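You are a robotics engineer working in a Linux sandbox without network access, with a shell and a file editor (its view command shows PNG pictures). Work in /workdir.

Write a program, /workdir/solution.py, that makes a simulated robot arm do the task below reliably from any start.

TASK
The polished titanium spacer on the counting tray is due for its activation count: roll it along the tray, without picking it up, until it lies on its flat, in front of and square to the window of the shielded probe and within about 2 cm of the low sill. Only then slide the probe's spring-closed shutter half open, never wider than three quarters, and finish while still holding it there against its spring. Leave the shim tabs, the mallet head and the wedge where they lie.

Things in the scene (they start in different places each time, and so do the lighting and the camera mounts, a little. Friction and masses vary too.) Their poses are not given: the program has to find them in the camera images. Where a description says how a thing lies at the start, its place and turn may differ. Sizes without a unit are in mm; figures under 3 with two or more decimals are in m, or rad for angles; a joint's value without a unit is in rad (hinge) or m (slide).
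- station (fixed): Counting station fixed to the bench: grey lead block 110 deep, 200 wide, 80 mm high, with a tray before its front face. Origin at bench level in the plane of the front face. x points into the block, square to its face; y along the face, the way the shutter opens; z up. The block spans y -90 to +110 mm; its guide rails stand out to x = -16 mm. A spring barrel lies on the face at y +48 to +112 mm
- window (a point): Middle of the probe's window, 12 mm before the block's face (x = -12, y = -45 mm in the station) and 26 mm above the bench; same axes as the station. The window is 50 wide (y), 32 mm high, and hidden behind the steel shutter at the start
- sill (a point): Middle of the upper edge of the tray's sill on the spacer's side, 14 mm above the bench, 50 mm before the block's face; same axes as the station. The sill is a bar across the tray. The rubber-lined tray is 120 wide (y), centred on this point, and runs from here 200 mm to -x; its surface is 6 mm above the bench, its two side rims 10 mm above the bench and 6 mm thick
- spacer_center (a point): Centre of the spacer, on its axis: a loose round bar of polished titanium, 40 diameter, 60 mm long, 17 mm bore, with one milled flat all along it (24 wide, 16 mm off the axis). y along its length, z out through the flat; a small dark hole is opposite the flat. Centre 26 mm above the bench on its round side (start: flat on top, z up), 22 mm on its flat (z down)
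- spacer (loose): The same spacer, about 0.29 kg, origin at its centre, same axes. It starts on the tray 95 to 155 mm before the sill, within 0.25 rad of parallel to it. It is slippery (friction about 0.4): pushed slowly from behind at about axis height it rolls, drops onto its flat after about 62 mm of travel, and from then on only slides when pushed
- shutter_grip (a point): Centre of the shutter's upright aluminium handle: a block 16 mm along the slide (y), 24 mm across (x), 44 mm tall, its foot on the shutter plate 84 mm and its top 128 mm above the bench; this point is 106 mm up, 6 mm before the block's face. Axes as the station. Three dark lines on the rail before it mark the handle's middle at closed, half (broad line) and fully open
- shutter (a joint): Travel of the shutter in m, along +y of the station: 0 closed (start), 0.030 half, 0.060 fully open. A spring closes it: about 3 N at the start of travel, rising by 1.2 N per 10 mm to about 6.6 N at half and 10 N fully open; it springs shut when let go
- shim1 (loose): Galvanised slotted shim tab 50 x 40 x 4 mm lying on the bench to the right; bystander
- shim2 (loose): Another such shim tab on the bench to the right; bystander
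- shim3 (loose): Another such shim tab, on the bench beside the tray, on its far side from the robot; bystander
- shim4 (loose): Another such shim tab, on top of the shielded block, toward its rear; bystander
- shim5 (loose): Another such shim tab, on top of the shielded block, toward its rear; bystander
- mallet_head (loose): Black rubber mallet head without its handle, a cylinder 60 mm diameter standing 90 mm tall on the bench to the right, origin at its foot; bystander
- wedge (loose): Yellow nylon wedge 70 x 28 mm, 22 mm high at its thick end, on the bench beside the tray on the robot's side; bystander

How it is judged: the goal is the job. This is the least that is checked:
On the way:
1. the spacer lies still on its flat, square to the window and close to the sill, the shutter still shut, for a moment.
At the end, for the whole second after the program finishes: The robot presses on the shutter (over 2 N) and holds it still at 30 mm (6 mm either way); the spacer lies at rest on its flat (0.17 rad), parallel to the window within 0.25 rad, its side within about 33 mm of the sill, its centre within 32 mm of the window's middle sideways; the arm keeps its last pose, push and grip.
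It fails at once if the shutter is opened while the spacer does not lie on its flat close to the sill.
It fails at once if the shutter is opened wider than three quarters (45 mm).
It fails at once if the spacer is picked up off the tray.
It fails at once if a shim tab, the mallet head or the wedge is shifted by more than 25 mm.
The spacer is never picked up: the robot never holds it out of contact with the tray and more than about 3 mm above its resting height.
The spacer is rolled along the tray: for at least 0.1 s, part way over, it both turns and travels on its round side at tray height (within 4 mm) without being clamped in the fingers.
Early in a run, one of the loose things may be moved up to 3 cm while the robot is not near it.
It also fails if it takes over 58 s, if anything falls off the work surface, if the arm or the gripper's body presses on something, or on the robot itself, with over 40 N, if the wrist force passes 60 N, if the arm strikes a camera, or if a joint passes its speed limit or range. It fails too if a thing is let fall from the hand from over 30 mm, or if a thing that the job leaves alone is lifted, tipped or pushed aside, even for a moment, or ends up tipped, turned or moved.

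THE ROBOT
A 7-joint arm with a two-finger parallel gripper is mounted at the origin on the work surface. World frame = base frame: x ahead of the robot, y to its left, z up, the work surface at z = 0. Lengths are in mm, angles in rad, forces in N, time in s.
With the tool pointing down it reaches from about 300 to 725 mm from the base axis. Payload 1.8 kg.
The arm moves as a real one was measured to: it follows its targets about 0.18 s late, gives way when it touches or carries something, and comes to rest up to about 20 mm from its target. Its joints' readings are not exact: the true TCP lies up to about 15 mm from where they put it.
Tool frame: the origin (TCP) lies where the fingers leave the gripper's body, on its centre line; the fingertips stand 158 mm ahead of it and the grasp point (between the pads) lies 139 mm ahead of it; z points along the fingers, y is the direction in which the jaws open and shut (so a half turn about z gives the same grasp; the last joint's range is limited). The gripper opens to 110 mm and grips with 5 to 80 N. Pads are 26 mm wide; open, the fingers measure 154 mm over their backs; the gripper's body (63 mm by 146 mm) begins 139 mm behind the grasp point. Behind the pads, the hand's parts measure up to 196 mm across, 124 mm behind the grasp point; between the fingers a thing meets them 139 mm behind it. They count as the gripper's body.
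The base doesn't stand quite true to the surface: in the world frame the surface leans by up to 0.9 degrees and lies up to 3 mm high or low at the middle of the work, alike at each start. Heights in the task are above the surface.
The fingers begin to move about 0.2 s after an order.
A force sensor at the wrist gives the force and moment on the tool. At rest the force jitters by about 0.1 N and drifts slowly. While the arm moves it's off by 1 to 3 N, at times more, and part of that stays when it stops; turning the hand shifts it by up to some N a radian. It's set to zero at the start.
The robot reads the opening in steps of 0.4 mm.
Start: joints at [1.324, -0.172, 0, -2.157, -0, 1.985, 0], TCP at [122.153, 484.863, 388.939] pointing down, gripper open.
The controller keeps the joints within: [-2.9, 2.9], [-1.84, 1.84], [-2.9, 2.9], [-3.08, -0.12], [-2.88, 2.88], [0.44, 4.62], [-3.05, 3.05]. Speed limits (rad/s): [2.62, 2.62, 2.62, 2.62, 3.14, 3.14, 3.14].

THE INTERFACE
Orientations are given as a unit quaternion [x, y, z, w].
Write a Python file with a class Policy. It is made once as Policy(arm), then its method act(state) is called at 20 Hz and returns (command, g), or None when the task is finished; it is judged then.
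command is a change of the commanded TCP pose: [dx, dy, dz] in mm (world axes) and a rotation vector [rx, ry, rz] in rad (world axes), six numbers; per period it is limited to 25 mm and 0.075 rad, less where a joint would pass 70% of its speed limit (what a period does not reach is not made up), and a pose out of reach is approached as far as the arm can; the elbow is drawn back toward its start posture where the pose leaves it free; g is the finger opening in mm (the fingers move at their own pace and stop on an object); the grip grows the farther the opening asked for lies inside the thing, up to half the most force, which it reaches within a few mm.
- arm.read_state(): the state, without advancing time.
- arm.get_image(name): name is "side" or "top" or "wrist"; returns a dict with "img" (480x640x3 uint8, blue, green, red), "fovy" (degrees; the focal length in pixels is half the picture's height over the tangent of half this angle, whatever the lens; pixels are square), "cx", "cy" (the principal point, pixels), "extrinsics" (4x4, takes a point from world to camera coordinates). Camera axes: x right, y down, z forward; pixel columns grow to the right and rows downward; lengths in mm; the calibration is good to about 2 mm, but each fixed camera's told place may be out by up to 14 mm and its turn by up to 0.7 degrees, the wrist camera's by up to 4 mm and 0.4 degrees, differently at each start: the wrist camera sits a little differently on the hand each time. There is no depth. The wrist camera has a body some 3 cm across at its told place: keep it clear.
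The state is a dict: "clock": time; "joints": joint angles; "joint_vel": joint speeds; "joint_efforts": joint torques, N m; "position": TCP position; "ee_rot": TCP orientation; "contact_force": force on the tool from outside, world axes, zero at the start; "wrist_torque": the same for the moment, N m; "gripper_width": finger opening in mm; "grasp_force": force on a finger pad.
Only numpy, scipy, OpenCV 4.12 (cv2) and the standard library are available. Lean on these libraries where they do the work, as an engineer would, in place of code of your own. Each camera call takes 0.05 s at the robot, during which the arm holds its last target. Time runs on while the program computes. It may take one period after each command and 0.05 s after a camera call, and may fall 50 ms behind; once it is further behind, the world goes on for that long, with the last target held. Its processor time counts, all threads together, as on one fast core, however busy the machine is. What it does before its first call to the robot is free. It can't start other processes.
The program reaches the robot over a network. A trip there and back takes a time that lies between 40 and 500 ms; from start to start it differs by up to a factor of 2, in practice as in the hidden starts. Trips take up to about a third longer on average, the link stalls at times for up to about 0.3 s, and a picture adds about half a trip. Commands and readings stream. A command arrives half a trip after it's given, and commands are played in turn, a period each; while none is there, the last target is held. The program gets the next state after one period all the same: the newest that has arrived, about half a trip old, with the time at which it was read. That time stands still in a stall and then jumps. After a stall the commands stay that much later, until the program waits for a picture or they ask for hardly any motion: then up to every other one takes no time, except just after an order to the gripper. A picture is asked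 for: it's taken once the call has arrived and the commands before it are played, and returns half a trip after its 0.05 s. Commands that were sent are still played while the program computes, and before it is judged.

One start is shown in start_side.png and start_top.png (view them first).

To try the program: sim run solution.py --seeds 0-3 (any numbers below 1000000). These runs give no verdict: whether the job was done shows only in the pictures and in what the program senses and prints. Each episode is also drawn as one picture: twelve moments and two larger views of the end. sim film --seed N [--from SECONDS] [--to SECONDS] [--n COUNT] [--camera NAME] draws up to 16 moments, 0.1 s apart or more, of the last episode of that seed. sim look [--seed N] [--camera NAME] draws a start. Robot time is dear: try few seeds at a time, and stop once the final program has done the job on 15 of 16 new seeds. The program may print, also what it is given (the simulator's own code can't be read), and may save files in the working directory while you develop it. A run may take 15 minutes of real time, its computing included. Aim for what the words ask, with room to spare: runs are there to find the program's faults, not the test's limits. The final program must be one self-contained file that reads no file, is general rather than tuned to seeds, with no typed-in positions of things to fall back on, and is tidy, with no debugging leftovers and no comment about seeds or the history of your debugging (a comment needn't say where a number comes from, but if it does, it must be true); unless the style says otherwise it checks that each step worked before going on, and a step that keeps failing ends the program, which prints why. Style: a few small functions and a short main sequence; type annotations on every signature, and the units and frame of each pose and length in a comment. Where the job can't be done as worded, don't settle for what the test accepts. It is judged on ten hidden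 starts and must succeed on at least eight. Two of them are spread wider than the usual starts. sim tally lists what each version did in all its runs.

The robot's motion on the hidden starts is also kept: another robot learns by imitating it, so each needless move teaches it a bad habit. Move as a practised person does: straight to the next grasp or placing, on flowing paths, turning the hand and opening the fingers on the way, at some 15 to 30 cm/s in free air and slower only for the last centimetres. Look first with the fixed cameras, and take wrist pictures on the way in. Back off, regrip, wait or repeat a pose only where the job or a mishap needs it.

View /workdir/start_side.png

View /workdir/start_top.png

```bash
cd /workdir; ls -la; sim --help; sim run --help; sim look --help; sim film --help; nproc; python3 -V
```

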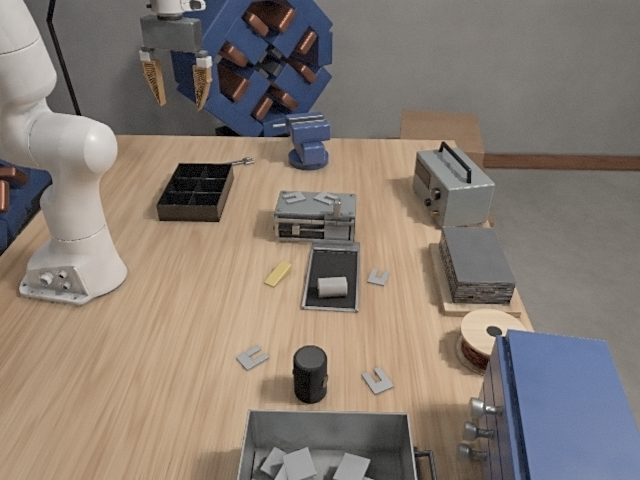

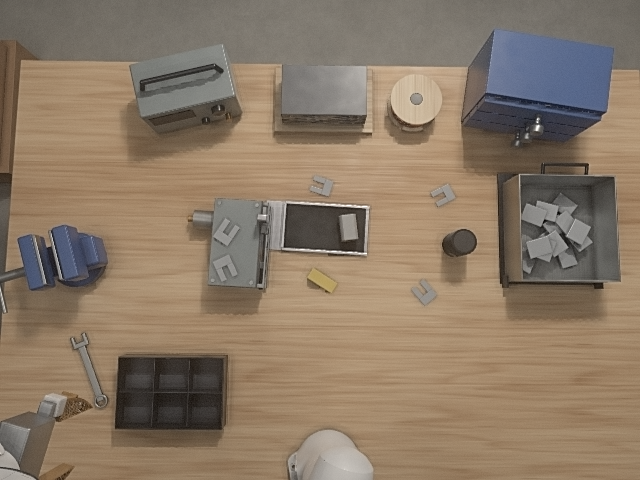

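```text
total 812
drwxr-xr-x  3 agent agent   4096 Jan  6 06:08 .
drwxr-xr-x 23 root  root    4096 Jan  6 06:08 ..
drwxr-xr-x  2 agent agent   4096 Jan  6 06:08 pics
-rw-r--r--  1 agent agent 416257 Jan  1  1970 start_side.png
-rw-r--r--  1 agent agent 400479 Jan  1  1970 start_top.png
usage: sim [-h] {run,look,film,tally} ...

positional arguments:
  {run,look,film,tally}

options:
  -h, --help            show this help message and exit
usage: sim run [-h] [--seeds SEEDS] [--film] program

positional arguments:
  program

options:
  -h, --help     show this help message and exit
  --seeds SEEDS
  --film
usage: sim look [-h] [--seed SEED] [--camera CAMERA]

options:
  -h, --help       show this help message and exit
  --seed SEED
  --camera CAMERA
usage: sim film [-h] [--seed SEED] [--from START] [--to STOP] [--n N]
                [--camera CAMERA]

options:
  -h, --help       show this help message and exit
  --seed SEED
  --from START
  --to STOP
  --n N
  --camera CAMERA
4
Python 3.13.15
```

```bash
cd /workdir; for s in 1 2 3; do sim look --seed $s; done; sim look --seed 1 --camera wrist; ls pics; python3 -c "import matplotlib"
```

```text
picture: /workdir/pics/look_1.png
picture: /workdir/pics/look_2.png
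picture: /workdir/pics/look_3.png
picture: /workdir/pics/look_4.png
look_1.png
look_2.png
look_3.png
look_4.png
Traceback (most recent call last):
  File "<string>", line 1, in <module>
    import matplotlib
ModuleNotFoundError: No module named 'matplotlib'
```

View /workdir/pics/look_1.png

View /workdir/pics/look_2.png

View /workdir/pics/look_4.png

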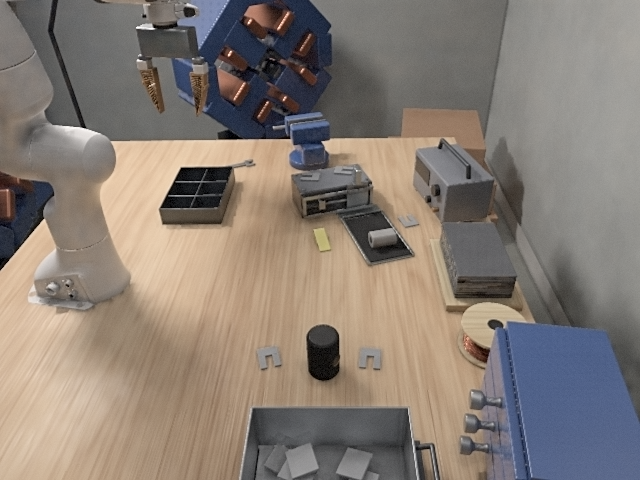

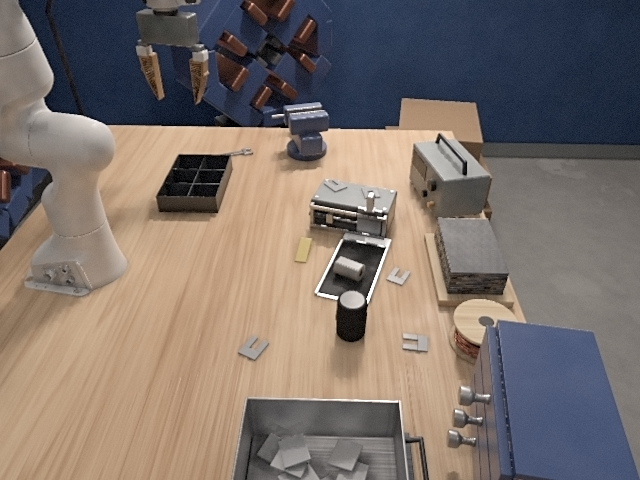

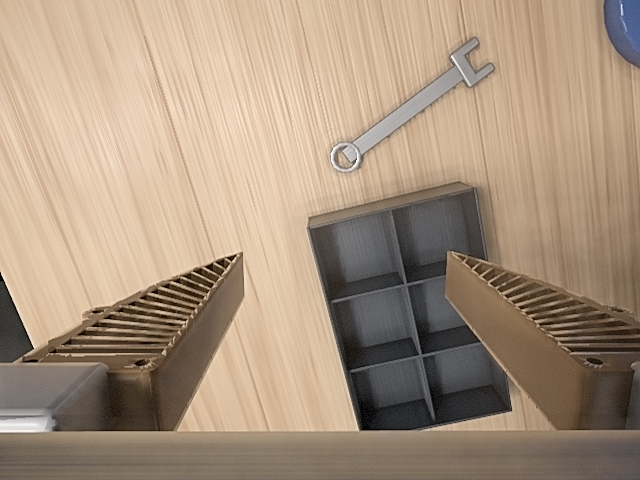

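```bash
cd /workdir; mkdir -p dev data; cat > dev/grab.py <<'E'
import numpy as np, pickle, time, os
class Policy:
    def __init__(s, arm):
        s.arm=arm
    def act(s, st):
        d={n:s.arm.get_image(n) for n in ("top","side","wrist")}
        d["state"]=st
        k=len(os.listdir("/workdir/data"))
        pickle.dump(d,open(f"/workdir/data/start_{time.time_ns()}.pkl","wb"))
        np.set_printoptions(precision=3,suppress=True)
        print(st, s.arm.read_state()["clock"], s.arm.__dir__())
        for n in ("top","side","wrist"):
            print(n,{k:v for k,v in d[n].items() if k!="img"}); print(np.linalg.inv(d[n]["extrinsics"]))
        return None
E
time sim run dev/grab.py --seeds 0-1; ls data pics
```

```text
seed 0: ran (1.64 s)
  peaks (forces smoothed over 0.04 s; joint_speed as a share of its limit): {'wrist_N': 0.04, 'joint_speed': 0.0}
  printed:
    {'clock': 0.0, 'joints': array([ 1.324, -0.163,  0.   , -2.156,  0.   ,  1.985,  0.   ]), 'joint_vel': array([-0.002, -0.   , -0.001,  0.   ,  0.001,  0.003,  0.   ]), 'joint_efforts': array([ -0.314, -28.761,  -0.528,  25.863,   0.729,   2.811,  -0.031]), 'position': array([122.31 , 485.491, 384.483]), 'ee_rot': array([ 0.789,  0.615, -0.003,  0.003]), 'contact_force': array([0., 0., 0.]), 'wrist_torque': array([-0.004, -0.003, -0.007]), 'grasp_force': 0.0, 'gripper_width': 110.376} 0.325 ['get_image', 'read_state', 'IKError', '__module__', '__dict__', '__weakref__', '__doc__', '__new__', '__repr__', '__hash__', '__str__', '__getattribute__', '__setattr__', '__delattr__', '__lt__', '__le__', '__eq__', '__ne__', '__gt__', '__ge__', '__init__', '__reduce_ex__', '__reduce__', '__getstate__', '__subclasshook__', '__init_subclass__', '__format__', '__sizeof__', '__dir__', '__class__']
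    top {'fovy': 50.38592960021482, 'cx': 321.4136274505766, 'cy': 240.34547131333, 'extrinsics': array([[  -0.013,   -1.   ,   -0.005,   10.111],
           [  -0.995,    0.013,   -0.099,  539.8  ],
           [   0.099,    0.004,   -0.995, 1181.472],
           [   0.   ,    0.   ,    0.   ,    1.   ]])}
    [[  -0.013   -0.995    0.099  420.445]
     [  -1.       0.013    0.004   -1.746]
     [  -0.005   -0.099   -0.995 1229.059]
     [   0.       0.       0.       1.   ]]
    side {'fovy': 49.78877872028769, 'cx': 325.7461703863314, 'cy': 244.79583193324802, 'extrinsics': array([[   0.999,    0.038,   -0.007, -526.87 ],
           [   0.016,   -0.569,   -0.822,   68.285],
           [  -0.035,    0.821,   -0.569, 1203.081],
           [   0.   ,    0.   ,    0.   ,    1.   ]])}
    [[   0.999    0.016   -0.035  567.868]
     [   0.038   -0.569    0.821 -929.372]
     [  -0.007   -0.822   -0.569  737.193]
     [   0.       0.       0.       1.   ]]
    wrist {'fovy': 59.30184080389236, 'cx': 322.72854367745634, 'cy': 231.8994222444808, 'extrinsics': array([[  0.97 ,  -0.244,   0.   ,  14.468],
           [ -0.239,  -0.947,   0.216, 457.938],
           [ -0.052,  -0.209,  -0.976, 559.357],
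           [  0.   ,   0.   ,   0.   ,   1.   ]])}
    [[  0.97   -0.239  -0.052 124.525]
     [ -0.244  -0.947  -0.209 554.12 ]
     [  0.      0.216  -0.976 447.484]
     [  0.      0.      0.      1.   ]]
seed 1: ran (1.67 s)
  peaks (forces smoothed over 0.04 s; joint_speed as a share of its limit): {'wrist_N': 0.04, 'joint_speed': 0.0}
  printed:
    {'clock': 0.0, 'joints': array([ 1.324, -0.163,  0.   , -2.156,  0.   ,  1.985, -0.   ]), 'joint_vel': array([-0.002,  0.001,  0.002,  0.002,  0.001,  0.001,  0.001]), 'joint_efforts': array([ -0.311, -28.744,  -0.52 ,  25.883,   0.744,   2.817,  -0.031]), 'position': array([122.31 , 485.492, 384.481]), 'ee_rot': array([ 0.789,  0.615, -0.003,  0.003]), 'contact_force': array([0., 0., 0.]), 'wrist_torque': array([ 0.007, -0.015,  0.004]), 'grasp_force': 0.0, 'gripper_width': 110.376} 0.3417 ['get_image', 'read_state', 'IKError', '__module__', '__dict__', '__weakref__', '__doc__', '__new__', '__repr__', '__hash__', '__str__', '__getattribute__', '__setattr__', '__delattr__', '__lt__', '__le__', '__eq__', '__ne__', '__gt__', '__ge__', '__init__', '__reduce_ex__', '__reduce__', '__getstate__', '__subclasshook__', '__init_subclass__', '__format__', '__sizeof__', '__dir__', '__class__']
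    top {'fovy': 50.38592960021482, 'cx': 321.4136274505766, 'cy': 240.34547131333, 'extrinsics': array([[  -0.02 ,   -1.   ,   -0.015,   38.064],
           [  -0.994,    0.021,   -0.109,  525.634],
           [   0.109,    0.013,   -0.994, 1193.667],
           [   0.   ,    0.   ,    0.   ,    1.   ]])}
    [[  -0.02    -0.994    0.109  393.191]
     [  -1.       0.021    0.013   11.748]
     [  -0.015   -0.109   -0.994 1244.124]
     [   0.       0.       0.       1.   ]]
    side {'fovy': 49.78877872028769, 'cx': 325.7461703863314, 'cy': 244.79583193324802, 'extrinsics': array([[   0.999,    0.014,   -0.035, -527.571],
           [  -0.02 ,   -0.584,   -0.811,   86.914],
           [  -0.032,    0.811,   -0.584, 1200.849],
           [   0.   ,    0.   ,    0.   ,    1.   ]])}
    [[   0.999   -0.02    -0.032  567.809]
     [   0.014   -0.584    0.811 -915.977]
     [  -0.035   -0.811   -0.584  752.663]
     [   0.       0.       0.       1.   ]]
    wrist {'fovy': 59.30184080389236, 'cx': 322.72854367745634, 'cy': 231.8994222444808, 'extrinsics': array([[  0.97 ,  -0.244,   0.   ,  14.467],
           [ -0.239,  -0.947,   0.216, 457.938],
           [ -0.052,  -0.209,  -0.976, 559.357],
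           [  0.   ,   0.   ,   0.   ,   1.   ]])}
    [[  0.97   -0.239  -0.052 124.525]
     [ -0.244  -0.947  -0.209 554.119]
     [  0.      0.216  -0.976 447.484]
     [  0.      0.      0.      1.   ]]
2 run
data:
start_1799215768551555398.pkl
start_1799215770174333080.pkl

pics:
look_1.png
look_2.png
look_3.png
look_4.png

real	0m8.681s
user	0m0.058s
sys	0m0.017s
```

```bash
cd /workdir; sed -i '/print/d;/for n in ("top","side","wrist"):$/d' dev/grab.py; sim run dev/grab.py --seeds 2-11 | grep -c ran; cat > dev/crop.py <<'E'
import pickle,glob,cv2,numpy as np
fs=sorted(glob.glob('data/start_*'))
def proj(c,p):
    q=c['extrinsics']@np.append(p,1); f=240/np.tan(np.radians(c['fovy']/2)); return q[:2]/q[2]*f+[c['cx'],c['cy']]
for n in('top','side'):
    T=[]
    for f in fs:
        d=pickle.load(open(f,'rb'))[n]; u,v=proj(d,[560,50,20]).astype(int)
        T.append(cv2.resize(d['img'][v-90:v+90,u-120:u+120],None,fx=2,fy=2,interpolation=cv2.INTER_CUBIC))
    cv2.imwrite(f'dev/{n}.png',np.vstack([np.hstack(T[i:i+4]) for i in range(0,12,4)]))
E
python3 dev/crop.py
```

View /workdir/dev/top.png

View /workdir/dev/side.png

```text
10
```

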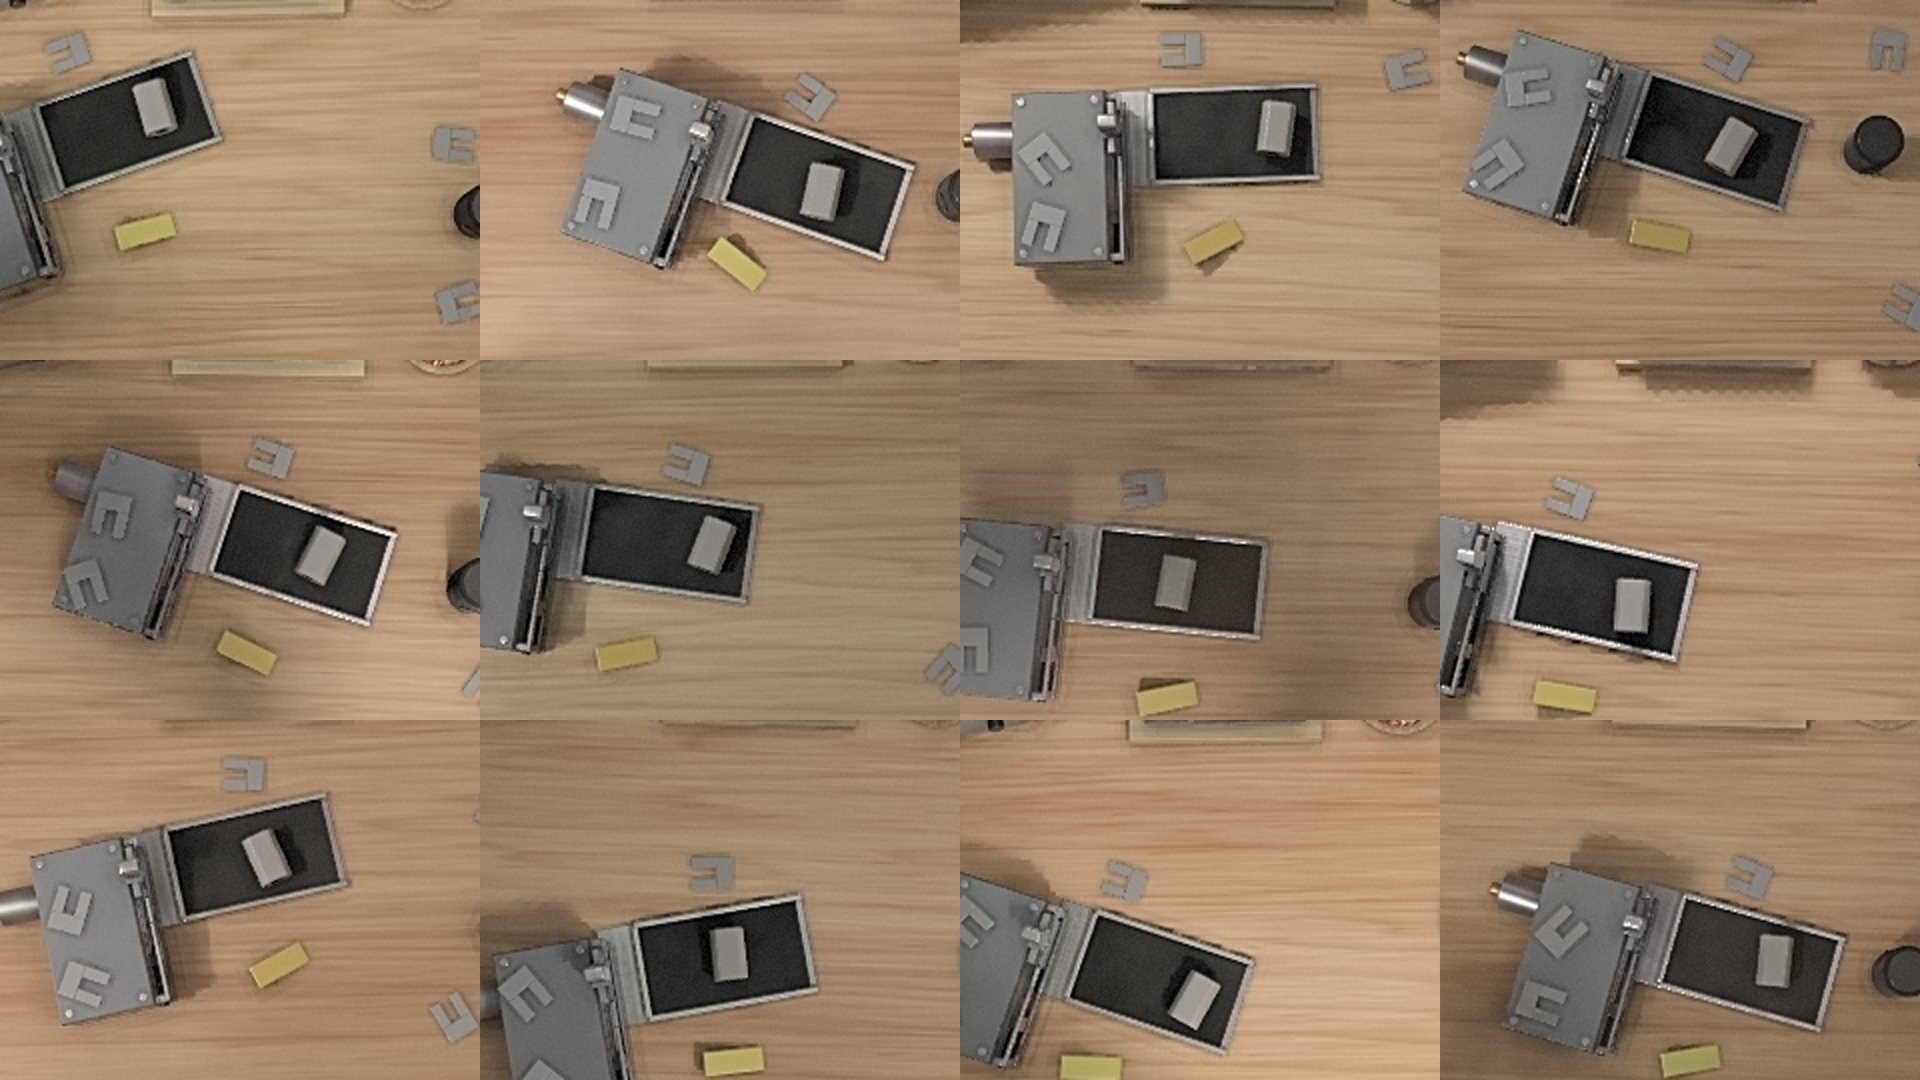

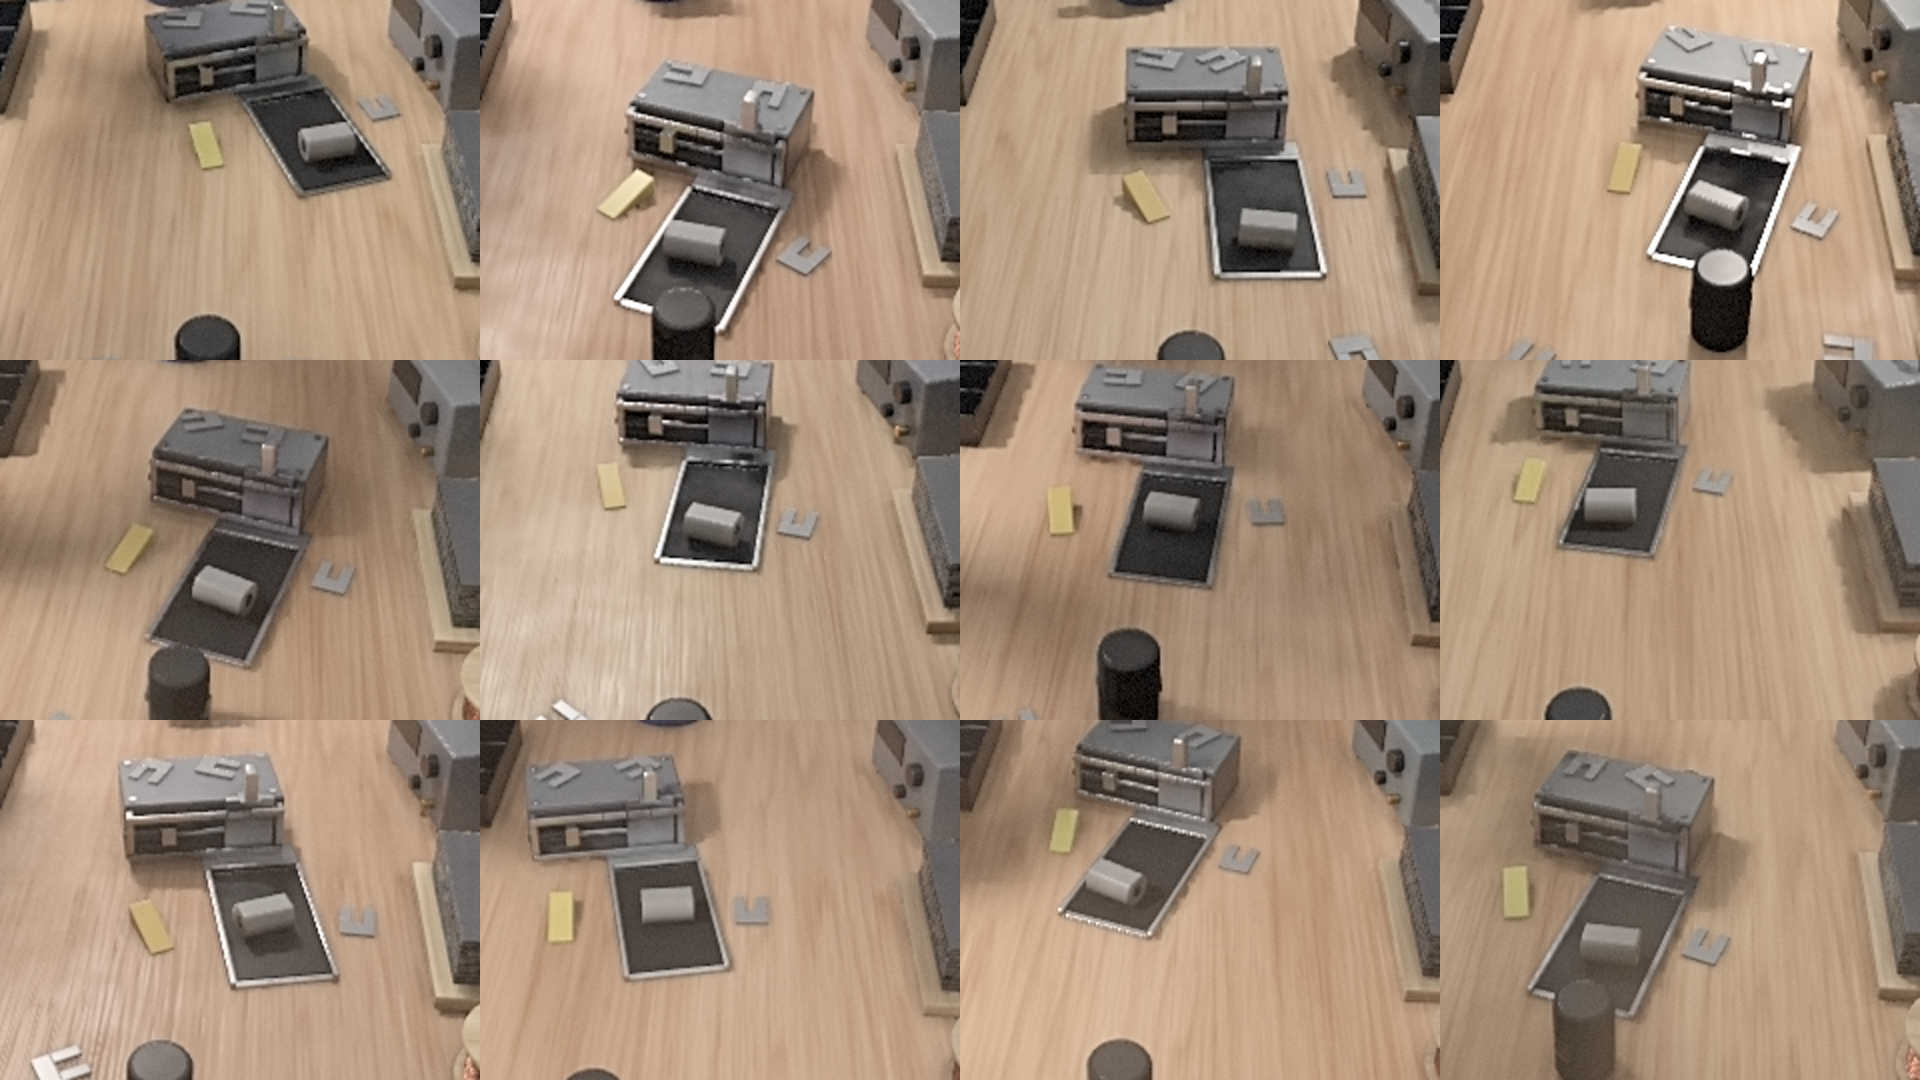

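```bash
cd /workdir; cat > dev/vis0.py <<'E'
import cv2, numpy as np
from scipy.spatial.transform import Rotation
def frame(pos, yaw):
    T=np.eye(4); T[:3,:3]=Rotation.from_euler('z',yaw).as_matrix(); T[:3,3]=pos; return T
def projection(shot):
    f=shot['img'].shape[0]/2/np.tan(np.radians(shot['fovy'])/2)
    return np.array([[f,0,shot['cx']],[0,f,shot['cy']],[0,0,1]])@shot['extrinsics'][:3]
def plan_view(shot,T,lo,hi,z,res):
    H=projection(shot)@T@np.array([[res,0,lo[0]],[0,res,lo[1]],[0,0,z],[0,0,1]])
    size=tuple(int(round((h-l)/res))+1 for l,h in zip(lo,hi))
    return cv2.warpPerspective(shot['img'],H,size,flags=cv2.INTER_LINEAR|cv2.WARP_INVERSE_MAP,borderMode=cv2.BORDER_REPLICATE)
def find_station(shot):
    res=3.; lo=np.array([150.,-600]); hi=np.array([950.,600])
    v=plan_view(shot,np.eye(4),lo,hi,8,res).astype(np.float32)+5
    lum=np.log(v.mean(2)); warm=np.log(v[...,2]/v[...,0])
    g=np.arange(-75,76)*res; X,Y=np.meshgrid(g,g)
    best=(-9,)
    for yaw in np.arange(0,2*np.pi,np.pi/45):
        x=np.cos(yaw)*X+np.sin(yaw)*Y-100; y=-np.sin(yaw)*X+np.cos(yaw)*Y-45
        def box(x0,x1,y0,y1): 
            m=((x>x0)&(x<x1)&(y>y0)&(y<y1)).astype(np.float32); return m/m.sum()
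        def ring(a,b):
            m=(box(-250-b,-50+b,-105-b,15+b)>0)&~(box(-250-a,-50+a,-105-a,15+a)>0); return m.astype(np.float32)/m.sum()
        s1=cv2.filter2D(lum,-1,ring(0,6)-ring(-12,-3))
        s2=cv2.filter2D(warm,-1,(box(-240,-60,-135,-115)+box(-240,-60,25,45))/2-(box(0,100,-80,100)+box(-250,-20,-105,15))/2)
        s=np.maximum(s1,0)*np.maximum(s2,0)
        _,m,_,p=cv2.minMaxLoc(s)
        if m>best[0]: best=(m,yaw,lo+np.array(p)*res)
    m,yaw,c=best
    return frame([*c,0],yaw)@frame([100,45,0],0),m
if __name__=='__main__':
    import pickle,glob,time
    T=[]
    for f in sorted(glob.glob('data/start_*')):
        d=pickle.load(open(f,'rb'))['top']; t=time.time(); S,m=find_station(d)
        print(S[:2,3].round(),np.arctan2(S[1,0],S[0,0]).round(2),round(m,2),time.time()-t)
        v=plan_view(d,S,(-330,-150),(150,150),8,1); cv2.rectangle(v,(80,45),(280,165),(0,0,255)); T.append(v)
    cv2.imwrite('dev/o.png',np.vstack([np.hstack(T[i:i+4]) for i in range(0,12,4)]))
E
python3 dev/vis0.py
```

View /workdir/dev/o.png

```text
[544. 318.] 1.88 0.3 2.832529067993164
[555.  97.] 1.26 0.26 2.8311917781829834
[570. 161.] 1.61 0.27 2.610347270965576
[615. 169.] 1.26 0.36 2.1138975620269775
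[543. 136.] 1.26 0.3 2.1130597591400146
[540. 274.] 1.4 0.27 2.095224142074585
[479. 233.] 1.47 0.19 2.068141460418701
[483. 298.] 1.4 0.34 2.4300947189331055
[541. 172.] 1.75 0.3 2.153329610824585
[418. 187.] 1.75 0.34 2.015409469604492
[471. 259.] 1.26 0.29 2.049745559692383
[476. 123.] 1.33 0.22 2.034527540206909
```

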